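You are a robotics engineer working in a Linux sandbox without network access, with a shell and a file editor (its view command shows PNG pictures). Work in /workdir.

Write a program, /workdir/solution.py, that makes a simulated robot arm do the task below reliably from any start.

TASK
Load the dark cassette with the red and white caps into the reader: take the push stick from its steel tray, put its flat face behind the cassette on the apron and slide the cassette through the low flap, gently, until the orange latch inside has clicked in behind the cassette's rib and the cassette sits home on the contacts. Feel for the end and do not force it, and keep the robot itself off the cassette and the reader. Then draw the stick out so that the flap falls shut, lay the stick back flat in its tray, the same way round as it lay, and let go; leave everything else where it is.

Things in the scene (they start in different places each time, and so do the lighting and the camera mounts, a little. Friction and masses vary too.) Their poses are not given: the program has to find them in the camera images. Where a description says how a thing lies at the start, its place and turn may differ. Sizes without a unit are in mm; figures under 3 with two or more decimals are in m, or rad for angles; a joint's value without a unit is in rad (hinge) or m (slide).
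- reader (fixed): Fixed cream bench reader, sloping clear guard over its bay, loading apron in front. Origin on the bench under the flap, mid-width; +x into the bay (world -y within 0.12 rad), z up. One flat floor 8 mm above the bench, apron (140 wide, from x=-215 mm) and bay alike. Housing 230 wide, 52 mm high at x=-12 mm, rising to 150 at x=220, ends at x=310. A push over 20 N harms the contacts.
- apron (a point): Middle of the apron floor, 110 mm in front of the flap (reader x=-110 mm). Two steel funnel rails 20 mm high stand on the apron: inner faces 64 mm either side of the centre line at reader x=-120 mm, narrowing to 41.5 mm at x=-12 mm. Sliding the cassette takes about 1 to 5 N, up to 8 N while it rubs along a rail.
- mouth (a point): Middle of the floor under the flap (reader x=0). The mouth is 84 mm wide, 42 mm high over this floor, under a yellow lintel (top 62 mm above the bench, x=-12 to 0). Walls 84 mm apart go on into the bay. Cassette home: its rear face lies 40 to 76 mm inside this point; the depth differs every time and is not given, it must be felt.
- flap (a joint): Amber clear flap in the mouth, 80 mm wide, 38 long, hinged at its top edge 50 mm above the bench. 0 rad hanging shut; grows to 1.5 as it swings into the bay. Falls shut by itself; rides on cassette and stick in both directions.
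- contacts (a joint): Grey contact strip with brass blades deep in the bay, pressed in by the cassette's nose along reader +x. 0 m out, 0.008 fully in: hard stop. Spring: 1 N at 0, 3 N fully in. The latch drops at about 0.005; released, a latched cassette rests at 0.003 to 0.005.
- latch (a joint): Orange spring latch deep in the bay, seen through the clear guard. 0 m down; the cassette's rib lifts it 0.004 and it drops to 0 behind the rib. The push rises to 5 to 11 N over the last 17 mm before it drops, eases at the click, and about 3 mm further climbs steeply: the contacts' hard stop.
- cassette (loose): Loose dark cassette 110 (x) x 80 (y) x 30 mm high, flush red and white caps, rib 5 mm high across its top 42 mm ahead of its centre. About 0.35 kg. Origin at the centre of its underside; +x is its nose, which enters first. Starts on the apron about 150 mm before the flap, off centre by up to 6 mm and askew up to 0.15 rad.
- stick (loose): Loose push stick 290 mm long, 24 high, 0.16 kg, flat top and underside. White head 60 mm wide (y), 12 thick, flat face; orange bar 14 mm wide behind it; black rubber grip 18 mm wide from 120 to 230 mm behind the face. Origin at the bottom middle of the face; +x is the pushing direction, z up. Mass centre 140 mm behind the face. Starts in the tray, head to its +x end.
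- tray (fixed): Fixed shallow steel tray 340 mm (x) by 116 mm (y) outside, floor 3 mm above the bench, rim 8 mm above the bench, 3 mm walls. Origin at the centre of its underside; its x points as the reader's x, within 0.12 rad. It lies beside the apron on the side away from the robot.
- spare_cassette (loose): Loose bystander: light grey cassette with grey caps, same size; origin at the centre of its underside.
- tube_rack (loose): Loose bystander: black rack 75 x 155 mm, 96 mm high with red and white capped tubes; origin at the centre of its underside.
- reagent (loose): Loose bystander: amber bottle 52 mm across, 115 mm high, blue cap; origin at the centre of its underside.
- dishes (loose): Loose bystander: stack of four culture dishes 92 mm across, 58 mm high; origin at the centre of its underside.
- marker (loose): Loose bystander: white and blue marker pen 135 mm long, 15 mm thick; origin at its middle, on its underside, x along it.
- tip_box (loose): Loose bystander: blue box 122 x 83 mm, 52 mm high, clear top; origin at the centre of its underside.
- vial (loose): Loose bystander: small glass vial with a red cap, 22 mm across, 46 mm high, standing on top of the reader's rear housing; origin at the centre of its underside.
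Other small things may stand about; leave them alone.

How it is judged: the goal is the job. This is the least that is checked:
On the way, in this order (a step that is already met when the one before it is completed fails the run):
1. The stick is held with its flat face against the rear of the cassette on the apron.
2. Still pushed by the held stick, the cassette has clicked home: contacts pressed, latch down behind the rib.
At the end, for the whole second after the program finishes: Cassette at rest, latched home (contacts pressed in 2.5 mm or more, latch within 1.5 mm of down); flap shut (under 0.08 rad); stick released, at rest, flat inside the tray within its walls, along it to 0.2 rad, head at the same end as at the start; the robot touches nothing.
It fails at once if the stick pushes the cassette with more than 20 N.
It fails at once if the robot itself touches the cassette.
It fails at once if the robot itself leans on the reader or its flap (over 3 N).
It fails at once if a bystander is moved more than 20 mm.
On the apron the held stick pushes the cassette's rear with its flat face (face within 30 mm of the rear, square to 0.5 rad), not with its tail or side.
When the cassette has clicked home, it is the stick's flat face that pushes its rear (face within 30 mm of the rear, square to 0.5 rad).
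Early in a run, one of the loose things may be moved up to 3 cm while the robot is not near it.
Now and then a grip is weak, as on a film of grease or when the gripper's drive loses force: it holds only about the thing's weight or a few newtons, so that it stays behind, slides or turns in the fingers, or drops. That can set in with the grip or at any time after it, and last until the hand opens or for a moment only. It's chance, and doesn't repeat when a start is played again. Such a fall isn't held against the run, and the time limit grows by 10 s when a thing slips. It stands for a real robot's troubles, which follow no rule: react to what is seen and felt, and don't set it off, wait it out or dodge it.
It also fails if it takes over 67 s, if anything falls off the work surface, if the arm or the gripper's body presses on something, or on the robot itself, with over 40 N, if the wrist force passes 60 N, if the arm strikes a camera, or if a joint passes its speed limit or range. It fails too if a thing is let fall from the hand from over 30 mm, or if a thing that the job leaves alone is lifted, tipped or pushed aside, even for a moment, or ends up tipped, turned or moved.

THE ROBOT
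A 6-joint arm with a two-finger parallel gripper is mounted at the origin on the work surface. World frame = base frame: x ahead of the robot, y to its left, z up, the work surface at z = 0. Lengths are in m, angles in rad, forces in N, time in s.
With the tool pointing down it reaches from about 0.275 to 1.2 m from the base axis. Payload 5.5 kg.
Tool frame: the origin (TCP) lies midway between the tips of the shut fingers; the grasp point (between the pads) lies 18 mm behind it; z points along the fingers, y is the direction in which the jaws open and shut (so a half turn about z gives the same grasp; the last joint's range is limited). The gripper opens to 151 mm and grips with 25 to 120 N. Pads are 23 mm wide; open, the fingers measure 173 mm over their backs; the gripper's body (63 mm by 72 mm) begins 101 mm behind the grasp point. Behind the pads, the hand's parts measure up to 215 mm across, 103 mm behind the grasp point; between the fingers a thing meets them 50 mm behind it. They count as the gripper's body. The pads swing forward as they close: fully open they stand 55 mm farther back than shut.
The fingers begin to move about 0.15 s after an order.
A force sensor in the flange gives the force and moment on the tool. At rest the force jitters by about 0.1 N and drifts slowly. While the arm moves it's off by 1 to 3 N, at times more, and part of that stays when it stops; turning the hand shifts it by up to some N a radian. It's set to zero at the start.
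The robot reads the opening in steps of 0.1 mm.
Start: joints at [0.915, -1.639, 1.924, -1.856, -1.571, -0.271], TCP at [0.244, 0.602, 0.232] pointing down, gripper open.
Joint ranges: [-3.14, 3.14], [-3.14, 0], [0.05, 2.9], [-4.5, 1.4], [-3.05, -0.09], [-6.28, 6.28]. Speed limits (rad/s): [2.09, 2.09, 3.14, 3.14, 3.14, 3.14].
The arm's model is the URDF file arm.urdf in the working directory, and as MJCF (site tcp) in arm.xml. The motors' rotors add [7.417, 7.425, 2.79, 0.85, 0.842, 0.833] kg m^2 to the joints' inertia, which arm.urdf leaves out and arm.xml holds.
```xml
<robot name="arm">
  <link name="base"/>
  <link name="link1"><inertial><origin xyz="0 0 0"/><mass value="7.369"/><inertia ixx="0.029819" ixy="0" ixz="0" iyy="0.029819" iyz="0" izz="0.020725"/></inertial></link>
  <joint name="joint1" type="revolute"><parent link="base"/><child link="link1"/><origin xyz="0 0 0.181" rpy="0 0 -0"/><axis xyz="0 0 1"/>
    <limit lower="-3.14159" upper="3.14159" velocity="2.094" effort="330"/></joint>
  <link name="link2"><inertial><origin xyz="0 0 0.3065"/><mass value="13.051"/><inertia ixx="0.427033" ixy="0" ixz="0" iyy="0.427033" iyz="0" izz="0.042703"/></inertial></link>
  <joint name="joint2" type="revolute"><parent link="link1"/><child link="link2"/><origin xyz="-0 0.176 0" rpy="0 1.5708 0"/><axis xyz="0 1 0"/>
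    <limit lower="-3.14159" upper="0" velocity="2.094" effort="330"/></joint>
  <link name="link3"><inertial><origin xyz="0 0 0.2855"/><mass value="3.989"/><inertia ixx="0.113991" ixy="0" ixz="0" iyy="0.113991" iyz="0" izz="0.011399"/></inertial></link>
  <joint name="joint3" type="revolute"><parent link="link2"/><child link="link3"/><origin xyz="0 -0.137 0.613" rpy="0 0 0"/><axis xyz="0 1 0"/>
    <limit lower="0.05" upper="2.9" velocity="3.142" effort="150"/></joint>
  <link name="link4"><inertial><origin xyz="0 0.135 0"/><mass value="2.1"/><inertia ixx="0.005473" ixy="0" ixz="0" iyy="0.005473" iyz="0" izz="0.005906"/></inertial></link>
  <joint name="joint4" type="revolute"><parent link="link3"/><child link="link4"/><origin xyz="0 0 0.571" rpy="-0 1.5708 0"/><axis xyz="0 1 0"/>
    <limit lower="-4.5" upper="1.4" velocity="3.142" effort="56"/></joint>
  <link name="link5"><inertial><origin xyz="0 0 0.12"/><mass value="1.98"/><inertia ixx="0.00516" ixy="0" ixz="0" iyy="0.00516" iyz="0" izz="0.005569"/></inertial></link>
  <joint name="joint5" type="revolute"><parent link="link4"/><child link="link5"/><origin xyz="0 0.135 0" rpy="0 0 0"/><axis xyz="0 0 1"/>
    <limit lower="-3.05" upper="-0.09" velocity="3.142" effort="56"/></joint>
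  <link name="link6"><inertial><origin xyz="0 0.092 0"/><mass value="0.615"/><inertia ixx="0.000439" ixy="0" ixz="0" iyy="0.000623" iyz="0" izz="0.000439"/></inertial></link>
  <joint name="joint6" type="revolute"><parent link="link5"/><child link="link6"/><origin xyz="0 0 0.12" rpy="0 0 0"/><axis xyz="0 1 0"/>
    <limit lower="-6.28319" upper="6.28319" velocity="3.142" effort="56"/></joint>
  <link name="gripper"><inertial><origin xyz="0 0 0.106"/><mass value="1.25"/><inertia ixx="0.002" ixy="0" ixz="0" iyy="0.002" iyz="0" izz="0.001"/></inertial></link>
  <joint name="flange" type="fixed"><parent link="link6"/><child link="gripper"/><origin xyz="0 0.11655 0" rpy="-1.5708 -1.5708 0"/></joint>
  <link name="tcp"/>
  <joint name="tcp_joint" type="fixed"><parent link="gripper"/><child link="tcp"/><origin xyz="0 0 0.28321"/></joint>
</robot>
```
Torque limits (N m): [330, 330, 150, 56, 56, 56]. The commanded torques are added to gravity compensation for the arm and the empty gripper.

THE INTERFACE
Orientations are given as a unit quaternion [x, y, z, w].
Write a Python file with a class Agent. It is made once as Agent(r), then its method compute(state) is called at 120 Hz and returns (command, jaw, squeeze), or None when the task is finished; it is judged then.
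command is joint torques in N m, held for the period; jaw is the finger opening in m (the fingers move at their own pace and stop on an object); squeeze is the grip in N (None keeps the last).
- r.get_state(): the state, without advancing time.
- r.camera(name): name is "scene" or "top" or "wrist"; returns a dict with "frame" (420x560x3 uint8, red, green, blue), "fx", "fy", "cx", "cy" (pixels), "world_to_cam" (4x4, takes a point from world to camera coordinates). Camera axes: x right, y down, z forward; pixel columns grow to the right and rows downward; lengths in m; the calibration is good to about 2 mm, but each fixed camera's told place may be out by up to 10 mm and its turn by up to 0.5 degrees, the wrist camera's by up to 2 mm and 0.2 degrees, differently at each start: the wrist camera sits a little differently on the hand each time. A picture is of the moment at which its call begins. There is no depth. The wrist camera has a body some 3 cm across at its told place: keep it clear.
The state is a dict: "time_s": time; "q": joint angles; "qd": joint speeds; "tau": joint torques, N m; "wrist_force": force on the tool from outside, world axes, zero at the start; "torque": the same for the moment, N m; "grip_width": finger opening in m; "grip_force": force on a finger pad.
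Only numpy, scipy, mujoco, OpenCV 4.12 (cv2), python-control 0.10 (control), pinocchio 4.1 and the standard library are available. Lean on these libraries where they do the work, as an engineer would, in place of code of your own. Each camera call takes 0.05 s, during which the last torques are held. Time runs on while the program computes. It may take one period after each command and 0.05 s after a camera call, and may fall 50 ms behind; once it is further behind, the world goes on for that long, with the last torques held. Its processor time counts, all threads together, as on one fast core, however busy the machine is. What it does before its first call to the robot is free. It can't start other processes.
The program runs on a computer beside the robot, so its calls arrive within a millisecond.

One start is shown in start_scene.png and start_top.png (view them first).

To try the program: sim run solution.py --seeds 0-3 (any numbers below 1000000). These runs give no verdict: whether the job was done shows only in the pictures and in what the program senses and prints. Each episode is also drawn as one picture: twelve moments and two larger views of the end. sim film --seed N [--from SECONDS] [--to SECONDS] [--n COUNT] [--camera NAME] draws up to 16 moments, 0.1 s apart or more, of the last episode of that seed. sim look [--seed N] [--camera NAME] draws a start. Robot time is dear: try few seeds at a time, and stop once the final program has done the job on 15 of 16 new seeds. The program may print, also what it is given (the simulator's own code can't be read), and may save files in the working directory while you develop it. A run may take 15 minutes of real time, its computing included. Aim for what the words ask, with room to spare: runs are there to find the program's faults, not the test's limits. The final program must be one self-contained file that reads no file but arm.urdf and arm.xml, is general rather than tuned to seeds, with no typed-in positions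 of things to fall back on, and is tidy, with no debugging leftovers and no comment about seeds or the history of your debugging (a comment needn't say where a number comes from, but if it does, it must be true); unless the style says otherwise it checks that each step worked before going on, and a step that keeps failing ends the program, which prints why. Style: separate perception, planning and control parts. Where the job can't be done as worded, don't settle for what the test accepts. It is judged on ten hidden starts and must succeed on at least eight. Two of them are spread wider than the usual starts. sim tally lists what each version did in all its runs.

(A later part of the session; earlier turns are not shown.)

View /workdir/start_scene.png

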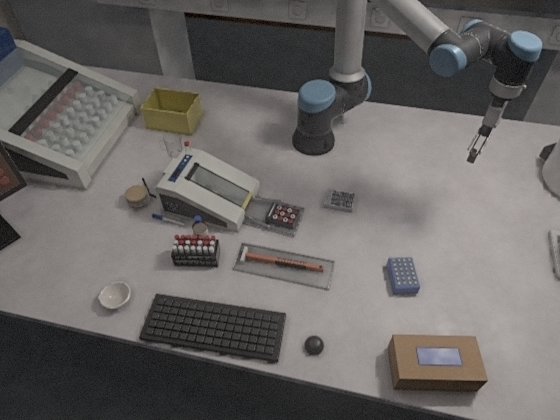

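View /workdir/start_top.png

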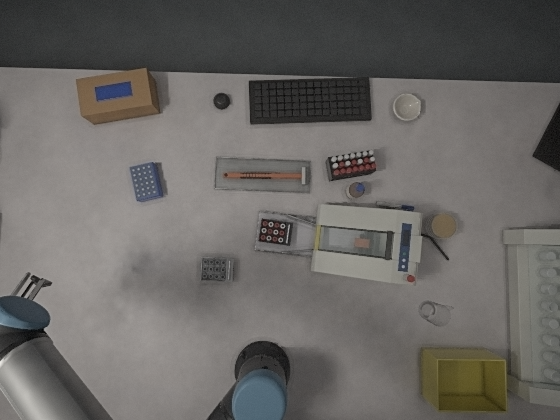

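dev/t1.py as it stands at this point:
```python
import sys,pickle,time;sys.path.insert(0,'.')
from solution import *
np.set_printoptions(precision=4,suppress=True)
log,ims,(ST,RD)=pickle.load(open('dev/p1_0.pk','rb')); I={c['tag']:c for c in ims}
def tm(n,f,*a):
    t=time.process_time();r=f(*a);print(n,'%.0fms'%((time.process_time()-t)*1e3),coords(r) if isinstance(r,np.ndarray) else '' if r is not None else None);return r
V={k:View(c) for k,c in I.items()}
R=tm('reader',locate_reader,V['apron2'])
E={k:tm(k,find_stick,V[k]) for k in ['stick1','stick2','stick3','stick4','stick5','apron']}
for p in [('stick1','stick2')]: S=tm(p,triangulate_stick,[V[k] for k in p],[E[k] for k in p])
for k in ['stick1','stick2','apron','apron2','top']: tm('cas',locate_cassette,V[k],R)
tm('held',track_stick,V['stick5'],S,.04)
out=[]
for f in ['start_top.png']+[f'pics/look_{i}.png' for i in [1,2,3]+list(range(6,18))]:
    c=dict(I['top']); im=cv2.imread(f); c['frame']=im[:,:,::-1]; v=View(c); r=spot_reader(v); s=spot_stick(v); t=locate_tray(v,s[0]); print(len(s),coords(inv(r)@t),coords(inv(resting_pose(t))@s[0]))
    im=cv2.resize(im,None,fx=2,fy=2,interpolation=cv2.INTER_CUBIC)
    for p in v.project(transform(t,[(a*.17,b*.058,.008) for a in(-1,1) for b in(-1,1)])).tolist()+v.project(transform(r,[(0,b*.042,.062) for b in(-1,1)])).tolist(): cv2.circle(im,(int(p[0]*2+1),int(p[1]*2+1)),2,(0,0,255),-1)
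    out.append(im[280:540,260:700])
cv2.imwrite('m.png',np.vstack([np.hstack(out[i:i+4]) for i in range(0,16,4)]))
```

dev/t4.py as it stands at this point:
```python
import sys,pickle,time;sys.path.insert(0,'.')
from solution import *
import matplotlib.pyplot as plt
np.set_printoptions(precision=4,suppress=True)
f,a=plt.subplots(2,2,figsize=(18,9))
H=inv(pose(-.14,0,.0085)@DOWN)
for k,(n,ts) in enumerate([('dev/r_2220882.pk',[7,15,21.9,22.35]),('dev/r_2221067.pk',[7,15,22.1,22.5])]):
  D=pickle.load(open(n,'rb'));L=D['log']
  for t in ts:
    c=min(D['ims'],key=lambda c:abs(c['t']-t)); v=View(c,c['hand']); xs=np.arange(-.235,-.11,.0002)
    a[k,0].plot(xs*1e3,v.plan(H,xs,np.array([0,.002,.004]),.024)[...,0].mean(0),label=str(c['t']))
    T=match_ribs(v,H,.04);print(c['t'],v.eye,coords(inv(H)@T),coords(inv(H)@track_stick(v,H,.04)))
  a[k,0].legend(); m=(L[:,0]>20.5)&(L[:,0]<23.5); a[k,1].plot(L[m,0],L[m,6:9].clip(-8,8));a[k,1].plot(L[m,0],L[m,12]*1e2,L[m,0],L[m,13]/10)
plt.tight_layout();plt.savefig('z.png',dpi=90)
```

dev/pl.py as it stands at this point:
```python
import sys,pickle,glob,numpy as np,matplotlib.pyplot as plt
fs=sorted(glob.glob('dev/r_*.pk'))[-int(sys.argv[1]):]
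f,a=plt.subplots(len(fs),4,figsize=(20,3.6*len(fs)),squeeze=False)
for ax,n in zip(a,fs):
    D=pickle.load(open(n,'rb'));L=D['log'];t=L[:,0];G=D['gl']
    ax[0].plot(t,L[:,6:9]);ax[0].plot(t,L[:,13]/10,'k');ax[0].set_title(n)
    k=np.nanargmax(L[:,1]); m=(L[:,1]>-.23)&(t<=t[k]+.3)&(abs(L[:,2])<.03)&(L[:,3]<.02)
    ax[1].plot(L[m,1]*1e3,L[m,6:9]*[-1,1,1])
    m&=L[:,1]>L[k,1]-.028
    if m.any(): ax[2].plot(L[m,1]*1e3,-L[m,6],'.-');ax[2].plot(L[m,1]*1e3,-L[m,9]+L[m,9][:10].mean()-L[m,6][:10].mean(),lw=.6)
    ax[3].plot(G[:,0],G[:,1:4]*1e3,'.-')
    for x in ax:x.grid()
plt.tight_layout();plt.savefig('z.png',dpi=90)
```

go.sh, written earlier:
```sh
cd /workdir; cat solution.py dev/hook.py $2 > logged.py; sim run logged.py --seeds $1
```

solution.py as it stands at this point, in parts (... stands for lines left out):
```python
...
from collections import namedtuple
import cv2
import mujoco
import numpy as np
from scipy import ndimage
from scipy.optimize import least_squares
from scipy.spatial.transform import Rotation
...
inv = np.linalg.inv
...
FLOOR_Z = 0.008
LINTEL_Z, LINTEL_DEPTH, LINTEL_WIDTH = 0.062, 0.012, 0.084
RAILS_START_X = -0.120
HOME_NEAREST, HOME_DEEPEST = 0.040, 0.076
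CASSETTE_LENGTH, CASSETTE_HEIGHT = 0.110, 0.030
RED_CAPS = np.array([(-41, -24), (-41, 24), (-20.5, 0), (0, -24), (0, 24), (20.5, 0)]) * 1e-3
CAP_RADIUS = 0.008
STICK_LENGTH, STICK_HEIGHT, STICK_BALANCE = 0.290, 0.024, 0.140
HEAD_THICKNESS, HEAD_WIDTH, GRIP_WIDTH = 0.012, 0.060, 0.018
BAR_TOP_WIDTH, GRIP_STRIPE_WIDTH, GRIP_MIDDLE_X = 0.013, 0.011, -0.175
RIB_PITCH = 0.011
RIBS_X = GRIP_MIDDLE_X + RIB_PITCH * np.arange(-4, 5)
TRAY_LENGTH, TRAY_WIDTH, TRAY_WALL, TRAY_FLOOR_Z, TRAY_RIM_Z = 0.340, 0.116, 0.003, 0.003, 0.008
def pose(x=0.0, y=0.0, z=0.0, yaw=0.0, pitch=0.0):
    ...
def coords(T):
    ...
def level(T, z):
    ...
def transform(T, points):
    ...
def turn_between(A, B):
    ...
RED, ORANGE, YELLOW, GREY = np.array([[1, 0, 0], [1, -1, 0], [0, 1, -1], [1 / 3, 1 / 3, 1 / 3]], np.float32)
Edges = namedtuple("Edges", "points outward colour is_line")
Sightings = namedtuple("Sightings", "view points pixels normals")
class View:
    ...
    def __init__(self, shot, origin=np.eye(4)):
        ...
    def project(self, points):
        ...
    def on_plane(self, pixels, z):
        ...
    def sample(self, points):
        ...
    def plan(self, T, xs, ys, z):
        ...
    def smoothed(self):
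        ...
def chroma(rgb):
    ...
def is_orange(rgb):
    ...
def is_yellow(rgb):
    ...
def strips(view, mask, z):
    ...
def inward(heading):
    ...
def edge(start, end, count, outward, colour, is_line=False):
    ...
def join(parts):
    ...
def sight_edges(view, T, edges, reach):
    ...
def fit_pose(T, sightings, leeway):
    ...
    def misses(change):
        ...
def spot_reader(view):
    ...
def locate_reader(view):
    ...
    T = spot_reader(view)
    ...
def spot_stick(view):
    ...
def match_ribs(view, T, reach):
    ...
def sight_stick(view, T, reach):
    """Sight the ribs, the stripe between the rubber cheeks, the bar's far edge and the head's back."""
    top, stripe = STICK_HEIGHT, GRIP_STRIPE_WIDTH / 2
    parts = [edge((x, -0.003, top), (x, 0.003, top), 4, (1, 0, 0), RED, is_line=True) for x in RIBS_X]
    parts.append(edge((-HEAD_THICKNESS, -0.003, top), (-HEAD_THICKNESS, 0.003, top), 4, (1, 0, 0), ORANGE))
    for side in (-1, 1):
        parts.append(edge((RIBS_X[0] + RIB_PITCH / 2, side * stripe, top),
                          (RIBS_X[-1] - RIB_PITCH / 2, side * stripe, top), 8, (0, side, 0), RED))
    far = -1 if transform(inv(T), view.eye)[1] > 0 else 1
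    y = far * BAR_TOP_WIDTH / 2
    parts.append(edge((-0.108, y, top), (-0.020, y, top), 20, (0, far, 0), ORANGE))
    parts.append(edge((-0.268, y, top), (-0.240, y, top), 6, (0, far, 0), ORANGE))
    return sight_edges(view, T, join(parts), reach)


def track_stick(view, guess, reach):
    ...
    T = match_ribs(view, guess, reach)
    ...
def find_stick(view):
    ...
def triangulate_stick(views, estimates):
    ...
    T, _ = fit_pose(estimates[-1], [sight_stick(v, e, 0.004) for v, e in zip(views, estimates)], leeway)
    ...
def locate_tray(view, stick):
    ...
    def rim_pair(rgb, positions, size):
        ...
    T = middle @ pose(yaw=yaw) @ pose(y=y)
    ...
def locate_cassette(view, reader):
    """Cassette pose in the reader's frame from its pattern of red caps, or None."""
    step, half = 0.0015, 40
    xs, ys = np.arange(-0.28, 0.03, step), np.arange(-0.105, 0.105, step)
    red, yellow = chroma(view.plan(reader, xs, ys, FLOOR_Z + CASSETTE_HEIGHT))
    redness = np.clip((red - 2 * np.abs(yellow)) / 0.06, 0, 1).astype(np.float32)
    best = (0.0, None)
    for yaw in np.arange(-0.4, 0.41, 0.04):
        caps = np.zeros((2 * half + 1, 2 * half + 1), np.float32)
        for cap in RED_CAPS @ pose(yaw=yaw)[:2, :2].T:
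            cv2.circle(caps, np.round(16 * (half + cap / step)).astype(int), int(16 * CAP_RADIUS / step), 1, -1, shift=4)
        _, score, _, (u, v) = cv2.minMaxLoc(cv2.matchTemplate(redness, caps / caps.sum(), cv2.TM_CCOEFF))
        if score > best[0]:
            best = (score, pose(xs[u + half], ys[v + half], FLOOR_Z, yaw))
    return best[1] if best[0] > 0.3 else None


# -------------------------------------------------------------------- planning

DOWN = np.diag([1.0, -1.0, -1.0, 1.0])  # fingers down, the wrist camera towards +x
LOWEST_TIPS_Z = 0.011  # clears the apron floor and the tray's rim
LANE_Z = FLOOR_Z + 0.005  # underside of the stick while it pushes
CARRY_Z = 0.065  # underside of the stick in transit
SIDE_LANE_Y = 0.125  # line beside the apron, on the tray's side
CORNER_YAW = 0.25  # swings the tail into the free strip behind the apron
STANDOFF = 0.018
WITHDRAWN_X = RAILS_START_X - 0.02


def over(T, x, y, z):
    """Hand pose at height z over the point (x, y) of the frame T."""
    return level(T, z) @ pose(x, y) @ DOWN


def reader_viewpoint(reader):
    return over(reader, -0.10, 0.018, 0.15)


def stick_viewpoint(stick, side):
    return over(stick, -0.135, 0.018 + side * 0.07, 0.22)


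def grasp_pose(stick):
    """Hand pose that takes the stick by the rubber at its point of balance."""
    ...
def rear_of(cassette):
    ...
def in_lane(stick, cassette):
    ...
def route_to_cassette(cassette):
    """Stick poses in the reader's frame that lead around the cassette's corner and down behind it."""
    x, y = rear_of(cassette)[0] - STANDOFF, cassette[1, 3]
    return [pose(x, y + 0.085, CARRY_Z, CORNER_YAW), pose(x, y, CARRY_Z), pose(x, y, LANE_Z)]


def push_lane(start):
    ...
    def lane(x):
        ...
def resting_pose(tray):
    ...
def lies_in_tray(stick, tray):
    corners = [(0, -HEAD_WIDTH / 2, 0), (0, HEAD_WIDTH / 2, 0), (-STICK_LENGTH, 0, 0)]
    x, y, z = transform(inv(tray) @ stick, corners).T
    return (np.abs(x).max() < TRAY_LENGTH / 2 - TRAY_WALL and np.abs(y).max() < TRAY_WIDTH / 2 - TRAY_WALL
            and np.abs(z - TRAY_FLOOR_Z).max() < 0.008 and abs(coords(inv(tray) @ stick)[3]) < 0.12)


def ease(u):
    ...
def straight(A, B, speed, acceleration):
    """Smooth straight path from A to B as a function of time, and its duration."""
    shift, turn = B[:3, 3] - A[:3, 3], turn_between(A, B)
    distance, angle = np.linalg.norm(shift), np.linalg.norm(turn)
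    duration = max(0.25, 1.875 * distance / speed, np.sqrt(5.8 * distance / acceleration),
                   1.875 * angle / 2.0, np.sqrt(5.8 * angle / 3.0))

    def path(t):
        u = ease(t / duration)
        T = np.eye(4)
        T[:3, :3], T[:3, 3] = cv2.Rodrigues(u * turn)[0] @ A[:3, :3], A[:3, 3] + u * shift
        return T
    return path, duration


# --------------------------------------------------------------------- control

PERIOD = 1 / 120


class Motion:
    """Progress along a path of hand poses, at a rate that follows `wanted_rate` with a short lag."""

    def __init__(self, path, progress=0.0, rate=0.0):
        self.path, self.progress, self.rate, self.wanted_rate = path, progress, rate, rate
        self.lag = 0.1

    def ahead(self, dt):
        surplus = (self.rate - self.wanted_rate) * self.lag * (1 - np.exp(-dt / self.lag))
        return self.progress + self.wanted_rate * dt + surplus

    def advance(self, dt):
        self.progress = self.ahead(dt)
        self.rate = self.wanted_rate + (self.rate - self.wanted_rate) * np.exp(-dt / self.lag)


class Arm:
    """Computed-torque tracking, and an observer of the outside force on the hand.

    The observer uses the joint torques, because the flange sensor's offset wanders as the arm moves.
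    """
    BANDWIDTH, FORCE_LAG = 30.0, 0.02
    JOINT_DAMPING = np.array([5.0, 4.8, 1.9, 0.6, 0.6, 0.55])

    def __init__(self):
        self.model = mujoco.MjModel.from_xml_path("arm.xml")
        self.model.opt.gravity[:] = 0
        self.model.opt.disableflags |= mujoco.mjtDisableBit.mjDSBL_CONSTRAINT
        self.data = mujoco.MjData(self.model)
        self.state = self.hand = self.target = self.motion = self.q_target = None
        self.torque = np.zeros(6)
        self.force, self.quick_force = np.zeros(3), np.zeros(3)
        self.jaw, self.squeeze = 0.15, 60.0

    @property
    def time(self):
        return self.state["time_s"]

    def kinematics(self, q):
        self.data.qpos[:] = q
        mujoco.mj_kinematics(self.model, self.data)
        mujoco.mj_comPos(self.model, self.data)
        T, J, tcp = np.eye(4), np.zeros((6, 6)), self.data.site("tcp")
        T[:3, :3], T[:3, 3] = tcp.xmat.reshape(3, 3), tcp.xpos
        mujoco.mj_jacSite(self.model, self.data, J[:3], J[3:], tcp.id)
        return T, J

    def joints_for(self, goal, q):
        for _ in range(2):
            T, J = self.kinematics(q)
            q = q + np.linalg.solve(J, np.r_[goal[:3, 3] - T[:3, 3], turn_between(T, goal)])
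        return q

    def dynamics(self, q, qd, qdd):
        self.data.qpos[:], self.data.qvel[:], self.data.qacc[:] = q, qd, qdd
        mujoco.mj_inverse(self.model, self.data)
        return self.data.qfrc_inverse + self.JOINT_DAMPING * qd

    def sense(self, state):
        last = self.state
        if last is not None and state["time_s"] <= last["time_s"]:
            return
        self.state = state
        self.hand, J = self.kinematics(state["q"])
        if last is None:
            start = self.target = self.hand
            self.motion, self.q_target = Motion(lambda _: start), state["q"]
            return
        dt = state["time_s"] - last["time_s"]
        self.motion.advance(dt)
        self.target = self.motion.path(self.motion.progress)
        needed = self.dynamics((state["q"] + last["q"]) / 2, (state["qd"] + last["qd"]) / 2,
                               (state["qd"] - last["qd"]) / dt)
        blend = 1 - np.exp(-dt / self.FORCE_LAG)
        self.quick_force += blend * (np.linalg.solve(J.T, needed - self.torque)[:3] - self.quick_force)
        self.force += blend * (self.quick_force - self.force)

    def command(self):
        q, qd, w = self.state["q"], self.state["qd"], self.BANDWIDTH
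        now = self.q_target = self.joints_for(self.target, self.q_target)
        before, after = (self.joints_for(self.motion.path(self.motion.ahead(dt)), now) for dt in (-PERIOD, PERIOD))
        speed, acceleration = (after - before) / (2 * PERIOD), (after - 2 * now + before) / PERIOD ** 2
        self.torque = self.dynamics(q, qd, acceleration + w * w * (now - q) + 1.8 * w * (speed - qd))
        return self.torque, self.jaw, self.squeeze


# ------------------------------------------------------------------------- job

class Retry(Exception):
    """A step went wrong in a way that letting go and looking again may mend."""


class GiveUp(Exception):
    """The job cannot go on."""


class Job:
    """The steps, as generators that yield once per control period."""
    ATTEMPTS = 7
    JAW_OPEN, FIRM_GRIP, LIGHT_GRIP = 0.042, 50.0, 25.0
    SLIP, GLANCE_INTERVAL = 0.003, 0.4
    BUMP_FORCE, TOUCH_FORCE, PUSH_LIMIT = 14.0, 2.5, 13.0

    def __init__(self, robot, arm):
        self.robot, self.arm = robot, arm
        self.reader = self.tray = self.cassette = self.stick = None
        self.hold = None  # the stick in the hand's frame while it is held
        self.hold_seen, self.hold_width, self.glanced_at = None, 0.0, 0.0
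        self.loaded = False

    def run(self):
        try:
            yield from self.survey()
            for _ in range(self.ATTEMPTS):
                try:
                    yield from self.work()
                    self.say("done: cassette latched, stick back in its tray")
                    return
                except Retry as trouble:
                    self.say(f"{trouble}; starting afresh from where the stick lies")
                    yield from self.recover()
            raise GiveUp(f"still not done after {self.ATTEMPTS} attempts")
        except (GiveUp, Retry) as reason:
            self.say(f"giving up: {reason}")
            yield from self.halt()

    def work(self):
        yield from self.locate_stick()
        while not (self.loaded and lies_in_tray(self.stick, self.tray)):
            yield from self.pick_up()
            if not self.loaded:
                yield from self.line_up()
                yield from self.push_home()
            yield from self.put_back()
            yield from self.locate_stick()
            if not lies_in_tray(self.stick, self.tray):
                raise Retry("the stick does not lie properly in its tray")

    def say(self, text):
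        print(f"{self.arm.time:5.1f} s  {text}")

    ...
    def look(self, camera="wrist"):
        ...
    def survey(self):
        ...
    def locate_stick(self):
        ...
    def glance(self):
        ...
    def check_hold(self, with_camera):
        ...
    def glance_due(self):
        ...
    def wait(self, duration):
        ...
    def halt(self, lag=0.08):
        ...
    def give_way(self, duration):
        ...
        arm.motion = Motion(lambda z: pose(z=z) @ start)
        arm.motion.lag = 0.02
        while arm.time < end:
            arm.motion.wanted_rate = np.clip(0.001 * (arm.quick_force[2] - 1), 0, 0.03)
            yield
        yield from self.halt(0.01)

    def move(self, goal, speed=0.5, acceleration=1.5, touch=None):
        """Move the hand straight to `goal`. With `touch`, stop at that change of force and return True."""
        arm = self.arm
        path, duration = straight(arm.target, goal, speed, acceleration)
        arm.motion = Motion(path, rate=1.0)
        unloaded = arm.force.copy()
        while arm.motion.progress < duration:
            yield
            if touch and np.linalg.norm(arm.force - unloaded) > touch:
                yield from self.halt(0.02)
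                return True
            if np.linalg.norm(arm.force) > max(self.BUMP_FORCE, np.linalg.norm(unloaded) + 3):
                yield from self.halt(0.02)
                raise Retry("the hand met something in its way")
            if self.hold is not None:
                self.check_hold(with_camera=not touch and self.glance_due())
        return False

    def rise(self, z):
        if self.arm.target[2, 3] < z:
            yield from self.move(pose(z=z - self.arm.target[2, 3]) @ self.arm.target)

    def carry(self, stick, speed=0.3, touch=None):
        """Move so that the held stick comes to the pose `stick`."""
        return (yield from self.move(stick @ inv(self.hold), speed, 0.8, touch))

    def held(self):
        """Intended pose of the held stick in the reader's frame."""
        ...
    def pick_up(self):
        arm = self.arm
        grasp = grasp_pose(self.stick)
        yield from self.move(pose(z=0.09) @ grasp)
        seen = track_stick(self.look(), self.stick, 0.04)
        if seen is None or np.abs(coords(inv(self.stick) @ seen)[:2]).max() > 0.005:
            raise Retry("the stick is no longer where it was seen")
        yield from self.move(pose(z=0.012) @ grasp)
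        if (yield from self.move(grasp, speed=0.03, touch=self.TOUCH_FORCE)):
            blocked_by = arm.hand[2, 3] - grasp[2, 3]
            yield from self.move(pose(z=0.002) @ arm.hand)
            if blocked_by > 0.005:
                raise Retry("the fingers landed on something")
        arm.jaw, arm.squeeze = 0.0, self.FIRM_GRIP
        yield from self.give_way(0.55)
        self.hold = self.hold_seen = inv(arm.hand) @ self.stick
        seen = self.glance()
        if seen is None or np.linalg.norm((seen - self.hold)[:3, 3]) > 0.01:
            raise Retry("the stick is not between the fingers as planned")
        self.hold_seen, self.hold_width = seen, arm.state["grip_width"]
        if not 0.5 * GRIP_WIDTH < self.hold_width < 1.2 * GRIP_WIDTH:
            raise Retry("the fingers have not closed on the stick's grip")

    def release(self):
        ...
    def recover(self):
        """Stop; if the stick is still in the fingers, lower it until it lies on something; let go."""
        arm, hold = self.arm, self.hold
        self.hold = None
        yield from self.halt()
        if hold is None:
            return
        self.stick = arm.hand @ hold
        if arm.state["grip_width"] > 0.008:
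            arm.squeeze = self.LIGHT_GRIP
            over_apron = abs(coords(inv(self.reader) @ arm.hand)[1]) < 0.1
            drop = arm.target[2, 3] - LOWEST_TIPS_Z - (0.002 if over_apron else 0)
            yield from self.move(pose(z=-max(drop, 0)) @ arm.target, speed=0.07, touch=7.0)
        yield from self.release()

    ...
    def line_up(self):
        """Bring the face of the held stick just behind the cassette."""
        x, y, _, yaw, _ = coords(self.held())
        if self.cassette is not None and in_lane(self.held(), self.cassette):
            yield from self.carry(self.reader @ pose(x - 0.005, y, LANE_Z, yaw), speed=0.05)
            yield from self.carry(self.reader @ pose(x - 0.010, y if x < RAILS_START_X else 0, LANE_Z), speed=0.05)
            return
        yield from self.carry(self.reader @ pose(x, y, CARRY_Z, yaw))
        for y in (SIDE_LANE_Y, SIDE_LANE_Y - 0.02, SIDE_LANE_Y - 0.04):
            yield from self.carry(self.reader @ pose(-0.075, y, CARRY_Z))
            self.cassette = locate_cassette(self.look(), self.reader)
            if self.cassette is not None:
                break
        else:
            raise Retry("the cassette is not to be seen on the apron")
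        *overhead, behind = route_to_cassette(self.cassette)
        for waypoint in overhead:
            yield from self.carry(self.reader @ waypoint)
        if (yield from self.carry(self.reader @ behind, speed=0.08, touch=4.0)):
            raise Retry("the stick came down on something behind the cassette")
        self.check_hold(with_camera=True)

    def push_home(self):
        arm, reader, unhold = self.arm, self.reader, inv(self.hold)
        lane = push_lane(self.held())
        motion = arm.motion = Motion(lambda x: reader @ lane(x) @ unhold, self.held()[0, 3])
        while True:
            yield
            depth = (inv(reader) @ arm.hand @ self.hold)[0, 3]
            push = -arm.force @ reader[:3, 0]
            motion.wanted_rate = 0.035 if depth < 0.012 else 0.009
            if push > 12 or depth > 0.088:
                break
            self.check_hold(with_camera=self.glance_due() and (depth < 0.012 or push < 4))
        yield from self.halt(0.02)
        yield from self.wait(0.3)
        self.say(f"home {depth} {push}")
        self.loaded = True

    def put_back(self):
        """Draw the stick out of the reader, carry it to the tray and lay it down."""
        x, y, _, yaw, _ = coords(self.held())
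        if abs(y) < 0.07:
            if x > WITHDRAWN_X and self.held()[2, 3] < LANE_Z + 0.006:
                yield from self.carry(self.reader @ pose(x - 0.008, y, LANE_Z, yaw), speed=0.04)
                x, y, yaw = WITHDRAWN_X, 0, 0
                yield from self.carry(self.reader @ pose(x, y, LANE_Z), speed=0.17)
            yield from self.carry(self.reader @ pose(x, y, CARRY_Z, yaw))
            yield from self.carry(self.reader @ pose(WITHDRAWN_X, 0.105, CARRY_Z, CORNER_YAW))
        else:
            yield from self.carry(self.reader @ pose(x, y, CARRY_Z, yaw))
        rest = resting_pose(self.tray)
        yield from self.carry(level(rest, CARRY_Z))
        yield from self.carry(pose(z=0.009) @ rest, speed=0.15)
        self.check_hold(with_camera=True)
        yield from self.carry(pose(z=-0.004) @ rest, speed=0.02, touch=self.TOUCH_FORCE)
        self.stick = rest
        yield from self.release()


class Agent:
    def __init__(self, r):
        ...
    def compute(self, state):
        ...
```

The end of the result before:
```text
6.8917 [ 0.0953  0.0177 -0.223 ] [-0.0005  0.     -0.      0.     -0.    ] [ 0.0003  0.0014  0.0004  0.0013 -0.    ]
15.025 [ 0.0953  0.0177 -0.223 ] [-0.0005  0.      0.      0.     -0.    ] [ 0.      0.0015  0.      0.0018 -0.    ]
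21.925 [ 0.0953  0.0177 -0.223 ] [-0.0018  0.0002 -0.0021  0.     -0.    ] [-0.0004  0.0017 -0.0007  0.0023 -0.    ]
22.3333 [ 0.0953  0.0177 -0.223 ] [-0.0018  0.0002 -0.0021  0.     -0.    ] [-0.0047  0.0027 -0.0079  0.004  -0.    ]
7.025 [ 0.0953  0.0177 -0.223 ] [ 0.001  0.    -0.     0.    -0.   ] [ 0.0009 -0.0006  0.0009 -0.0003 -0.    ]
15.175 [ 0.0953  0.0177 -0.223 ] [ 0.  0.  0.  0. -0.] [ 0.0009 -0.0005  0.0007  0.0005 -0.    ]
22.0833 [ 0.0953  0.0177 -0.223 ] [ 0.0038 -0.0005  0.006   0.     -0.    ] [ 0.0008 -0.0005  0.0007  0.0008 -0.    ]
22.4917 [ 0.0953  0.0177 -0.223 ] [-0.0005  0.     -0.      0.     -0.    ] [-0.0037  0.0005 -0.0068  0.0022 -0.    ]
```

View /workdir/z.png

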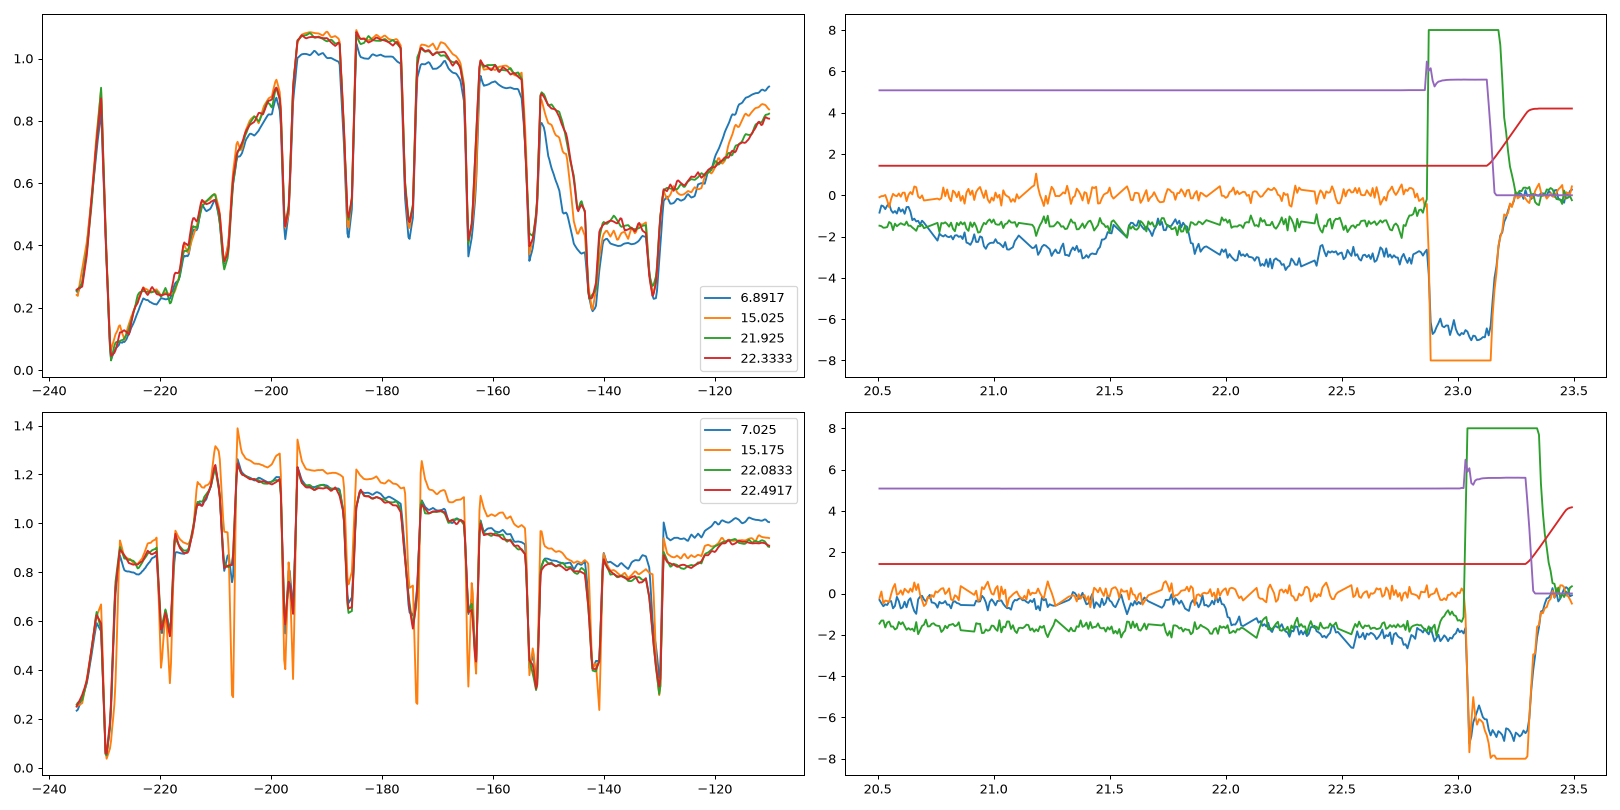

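```bash
cd /workdir; python3 - <<'E'
s=open('solution.py').read()
def rep(a,b):
    global s
    assert s.count(a)==1,a
    s=s.replace(a,b)
def between(a,b,new):
    global s
    i=s.index(a); j=s.index(b,i); s=s[:i]+new+s[j:]
rep("    parts.append(edge((-HEAD_THICKNESS, -0.003, top), (-HEAD_THICKNESS, 0.003, top), 4, (1, 0, 0), ORANGE))\n","")
rep("the stripe between the rubber cheeks, the bar's far edge and the head's back.","the stripe between the rubber cheeks and the bar's far edge.")
rep('''    return best[1] if best[0] > 0.3 else None
''','''    return best[1] if best[0] > 0.3 else None


def flap_is_shut(view, reader):
    """An open flap shows through the guard as an amber patch just behind the lintel."""
    patch = view.plan(reader, np.linspace(0.010, 0.022, 8), np.linspace(-0.03, 0.03, 20), 0.042)
    return np.median(chroma(patch)[0]) < 0.025


class PushRecord:
    """The push felt at each millimetre of depth in the bay."""

    def __init__(self):
        self.push = np.zeros(120)

    def add(self, depth, push):
        if depth > 0:
            mm = int(depth * 1000)
            self.push[mm] = max(self.push[mm], push)

    def latch_peak(self, depth):
        """The latch's highest resistance if its rise and easing lie just behind `depth`, else None."""
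        mm = int(depth * 1000)
        if depth < HOME_NEAREST:
            return None
        sliding, latch = np.median(self.push[mm - 32:mm - 22]), self.push[mm - 21:mm - 1]
        rose = np.median(latch[4:9]) > sliding + 0.6
        eased = (np.maximum.accumulate(latch) - latch).max() > 0.6
        return latch.max() if rose and eased else None
''')
rep('''def stick_viewpoint''','''def flap_viewpoint(reader):
    return over(reader, -0.06, 0.018, 0.18)


def stick_viewpoint''')
between("    return (np.abs(x).max() <","def ease",'''    inset = TRAY_WALL + 0.006
    return (np.abs(x).max() < TRAY_LENGTH / 2 - inset and np.abs(y).max() < TRAY_WIDTH / 2 - inset
            and np.abs(z - TRAY_FLOOR_Z).max() < 0.007 and abs(coords(inv(tray) @ stick)[3]) < 0.12)


''')
between("    JAW_OPEN, FIRM_GRIP","    def __init__(self, robot",'''    JAW_OPEN = 0.042
    SLIP, GLANCE_INTERVAL = 0.004, 0.4
    BUMP_FORCE, TOUCH_FORCE = 14.0, 2.5
    SLIDE_SPEED, FEEL_SPEED = 0.026, 0.008
    JAM_FORCE, PUSH_LIMIT, END_STOP_RISE = 11.0, 14.0, 4.0

''')
rep("self.jaw, self.squeeze = 0.15, 60.0","self.jaw = 0.15")
rep("return self.torque, self.jaw, self.squeeze","return self.torque, self.jaw, self.SQUEEZE")
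rep("    JOINT_DAMPING =","    SQUEEZE = 50.0\n    JOINT_DAMPING =")
rep("arm.jaw, arm.squeeze = 0.0, self.FIRM_GRIP","arm.jaw = 0.0")
rep("        self.loaded = False\n","        self.record, self.loaded = PushRecord(), False\n")
rep('''                    self.say("done: cassette latched, stick back in its tray")''','''                    self.say("done: cassette home, flap shut, stick back in its tray")''')
rep('''                raise Retry("the stick does not lie properly in its tray")
''','''                raise Retry("the stick does not lie properly in its tray")
        yield from self.move(flap_viewpoint(self.reader))
        if not flap_is_shut(self.look(), self.reader):
            raise GiveUp("the flap has not fallen shut")
''')
between("    def move(self, goal","    def rise(",'''    def move(self, goal, speed=0.5, acceleration=1.5):
        """Move the hand straight to `goal`, watching for bumps and for a held stick slipping."""
        arm = self.arm
        path, duration = straight(arm.target, goal, speed, acceleration)
        arm.motion = Motion(path, rate=1.0)
        limit = max(self.BUMP_FORCE, np.linalg.norm(arm.force) + 3)
        while arm.motion.progress < duration:
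            yield
            if np.linalg.norm(arm.force) > limit:
                yield from self.halt(0.02)
                raise Retry("the hand met something in its way")
            if self.hold is not None:
                self.check_hold(with_camera=self.glance_due())

    def lower(self, distance, speed, touch):
        """Lower the hand slowly; stop early and return True when the upward force grows by `touch`."""
        arm, start, unloaded = self.arm, self.arm.target, self.arm.force[2]
        motion = arm.motion = Motion(lambda down: pose(z=-down) @ start)
        motion.lag = 0.04
        while motion.progress + motion.rate * motion.lag < distance:
            motion.wanted_rate = speed
            yield
            if arm.force[2] - unloaded > touch:
                arm.stay()
                yield from self.wait(0.1)
                return True
        yield from self.halt(motion.lag)
        return False

''')
rep('''    def command(self):''','''    def stay(self):
        """Hold the hand where it is now, which takes the load off whatever it presses on."""
        here = self.target = self.hand
        self.motion = Motion(lambda _: here)

    def command(self):''')
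rep('''            start = self.target = self.hand
            self.motion, self.q_target = Motion(lambda _: start), state["q"]
''','''            self.q_target = state["q"]
            self.stay()
''')
between("    def carry(","    def held(",'''    def carry(self, stick, speed=0.3):
        """Move so that the held stick comes to the pose `stick`."""
        yield from self.move(stick @ inv(self.hold), speed, 0.8)

''')
rep('''        yield from self.move(pose(z=0.012) @ grasp)
        if (yield from self.move(grasp, speed=0.03, touch=self.TOUCH_FORCE)):''','''        yield from self.move(pose(z=0.022) @ grasp)
        if (yield from self.lower(0.022, 0.025, self.TOUCH_FORCE)):''')
rep('''            arm.squeeze = self.LIGHT_GRIP
''','')
rep('''            yield from self.move(pose(z=-max(drop, 0)) @ arm.target, speed=0.07, touch=7.0)''','''            yield from self.lower(drop, 0.02, touch=7.0)''')
rep('''        *overhead, behind = route_to_cassette(self.cassette)
        for waypoint in overhead:
            yield from self.carry(self.reader @ waypoint)
        if (yield from self.carry(self.reader @ behind, speed=0.08, touch=4.0)):''','''        for waypoint in route_to_cassette(self.cassette):
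            yield from self.carry(self.reader @ waypoint)
        if (yield from self.lower(CARRY_Z - LANE_Z, 0.035, self.TOUCH_FORCE)):''')
rep("pose(x, y, CARRY_Z), pose(x, y, LANE_Z)]","pose(x, y, CARRY_Z)]")
rep("around the cassette's corner and down behind it","around the cassette's corner to a place behind it")
between("    def push_home(","    def put_back(",'''    def push_home(self):
        """Slide the cassette in until the contacts' hard stop is felt."""
        arm, reader, unhold = self.arm, self.reader, inv(self.hold)
        lane = push_lane(self.held())
        motion = arm.motion = Motion(lambda x: reader @ lane(x) @ unhold, self.held()[0, 3])
        while True:
            yield
            depth, push = (inv(reader) @ arm.hand @ self.hold)[0, 3], -arm.force @ reader[:3, 0]
            self.record.add(depth, push)
            latch_peak = self.record.latch_peak(depth)
            near_home = depth > HOME_NEAREST - 0.02
            limit = self.PUSH_LIMIT if near_home else self.JAM_FORCE
            if latch_peak is not None:
                limit = min(limit, latch_peak + self.END_STOP_RISE)
            if push > limit or depth > HOME_DEEPEST + 0.012:
                break
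            motion.wanted_rate = self.FEEL_SPEED if near_home or push > 6 else self.SLIDE_SPEED
            self.check_hold(with_camera=self.glance_due() and push < 5)
        arm.stay()
        yield from self.wait(0.15)
        self.check_hold(with_camera=True)
        if push <= limit:
            raise Retry("no end stop was felt within the bay")
        if depth < HOME_NEAREST - 0.003:
            raise Retry(f"the cassette is stuck with its rear at {1000 * depth:.0f} mm")
        self.loaded = True
        click = "latch not felt" if latch_peak is None else f"latch felt at {latch_peak:.1f} N"
        self.say(f"end stop at {1000 * depth:.0f} mm and {push:.1f} N, {click}")

''')
rep('''        yield from self.carry(pose(z=0.009) @ rest, speed=0.15)
        self.check_hold(with_camera=True)
        yield from self.carry(pose(z=-0.004) @ rest, speed=0.02, touch=self.TOUCH_FORCE)
''','''        yield from self.carry(pose(z=0.010) @ rest, speed=0.15)
        self.check_hold(with_camera=True)
        yield from self.lower(0.014, 0.012, self.TOUCH_FORCE)
''')
open('solution.py','w').write(s)
E
python3 dev/t1.py | head -8; python3 dev/t4.py; sh dev/go.sh 3-6; python3 dev/pl.py 4
```

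View /workdir/z.png

```text
reader 14ms [ 0.4334 -0.0014  0.     -1.463  -0.    ]
stick1 19ms [ 0.6194  0.117   0.0027 -1.4985 -0.    ]
stick2 21ms [ 0.619   0.1168  0.0025 -1.499  -0.    ]
stick3 18ms [ 0.6195  0.1166  0.0031 -1.4964 -0.    ]
stick4 19ms [ 0.6193  0.1164  0.0034 -1.4971 -0.    ]
stick5 18ms [ 0.6193  0.1165  0.0034 -1.497  -0.    ]
apron 20ms [ 0.6187  0.1171  0.0034 -1.4999 -0.    ]
('stick1', 'stick2') 9ms [ 0.6192  0.1166  0.0039 -1.4989 -0.0034]
6.8917 [ 0.0953  0.0177 -0.223 ] [-0.0005  0.     -0.      0.     -0.    ] [ 0.0003  0.0014  0.0004  0.0013 -0.    ]
15.025 [ 0.0953  0.0177 -0.223 ] [-0.0005  0.      0.      0.     -0.    ] [ 0.      0.0015  0.      0.0018 -0.    ]
21.925 [ 0.0953  0.0177 -0.223 ] [-0.0018  0.0002 -0.0021  0.     -0.    ] [-0.0004  0.0017 -0.0007  0.0023 -0.    ]
22.3333 [ 0.0953  0.0177 -0.223 ] [-0.0018  0.0002 -0.0021  0.     -0.    ] [-0.0005  0.0017 -0.0008  0.0025 -0.    ]
7.025 [ 0.0953  0.0177 -0.223 ] [ 0.001  0.    -0.     0.    -0.   ] [ 0.0009 -0.0006  0.0009 -0.0003 -0.    ]
15.175 [ 0.0953  0.0177 -0.223 ] [ 0.  0.  0.  0. -0.] [ 0.0009 -0.0005  0.0007  0.0005 -0.    ]
22.0833 [ 0.0953  0.0177 -0.223 ] [ 0.0038 -0.0005  0.006   0.     -0.    ] [ 0.0008 -0.0005  0.0007  0.0008 -0.    ]
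22.4917 [ 0.0953  0.0177 -0.223 ] [-0.0005  0.     -0.      0.     -0.    ] [ 0.0008 -0.0005  0.0008  0.0006 -0.    ]
seed 3: ran (36.4 s)
  peaks (forces smoothed over 0.04 s; joint_speed as a share of its limit): {'wrist_N': 9.92, 'joint_speed': 0.54}
  printed:
     25.1 s  end stop at 48 mm and 8.0 N, latch felt at 3.8 N
     35.0 s  done: cassette home, flap shut, stick back in its tray
    dev/r_2223078.pk cassette [-0.146 -0.004  0.008 -0.     0.   ] stick in tray [ 0.      0.0005  0.0018  0.0014 -0.0054]
seed 4: ran (38.94 s)
  peaks (forces smoothed over 0.04 s; joint_speed as a share of its limit): {'wrist_N': 9.85, 'joint_speed': 0.5}
  printed:
     27.2 s  end stop at 65 mm and 8.4 N, latch felt at 3.9 N
     37.6 s  done: cassette home, flap shut, stick back in its tray
    dev/r_2223152.pk cassette [-0.143  0.002  0.008 -0.     0.   ] stick in tray [ 0.0001  0.0003 -0.0007  0.0007 -0.005 ]
seed 5: ran (37.16 s)
  peaks (forces smoothed over 0.04 s; joint_speed as a share of its limit): {'wrist_N': 10.87, 'joint_speed': 0.42}
  printed:
     25.6 s  end stop at 47 mm and 7.9 N, latch felt at 3.6 N
     35.8 s  done: cassette home, flap shut, stick back in its tray
    dev/r_2223090.pk cassette [-0.158  0.006  0.008 -0.08   0.   ] stick in tray [-0.     -0.0007 -0.0006 -0.0002 -0.0037]
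seed 6: ran (46.5 s)
  peaks (forces smoothed over 0.04 s; joint_speed as a share of its limit): {'wrist_N': 9.36, 'joint_speed': 0.4}
  printed:
      7.6 s  the fingers have lost the stick's grip; starting afresh from where the stick lies
     34.8 s  end stop at 77 mm and 8.2 N, latch felt at 3.7 N
     45.1 s  done: cassette home, flap shut, stick back in its tray
    dev/r_2223305.pk cassette [-0.146 -0.003  0.008  0.08   0.   ] stick in tray [-0.0001 -0.0001  0.0011  0.0009  0.0016]
seed 3 drawn, picture: /workdir/pics/film_11_3.png
seed 4 drawn, picture: /workdir/pics/film_11_4.png
seed 5 drawn, picture: /workdir/pics/film_11_5.png
seed 6 drawn, picture: /workdir/pics/film_11_6.png
4 run
```

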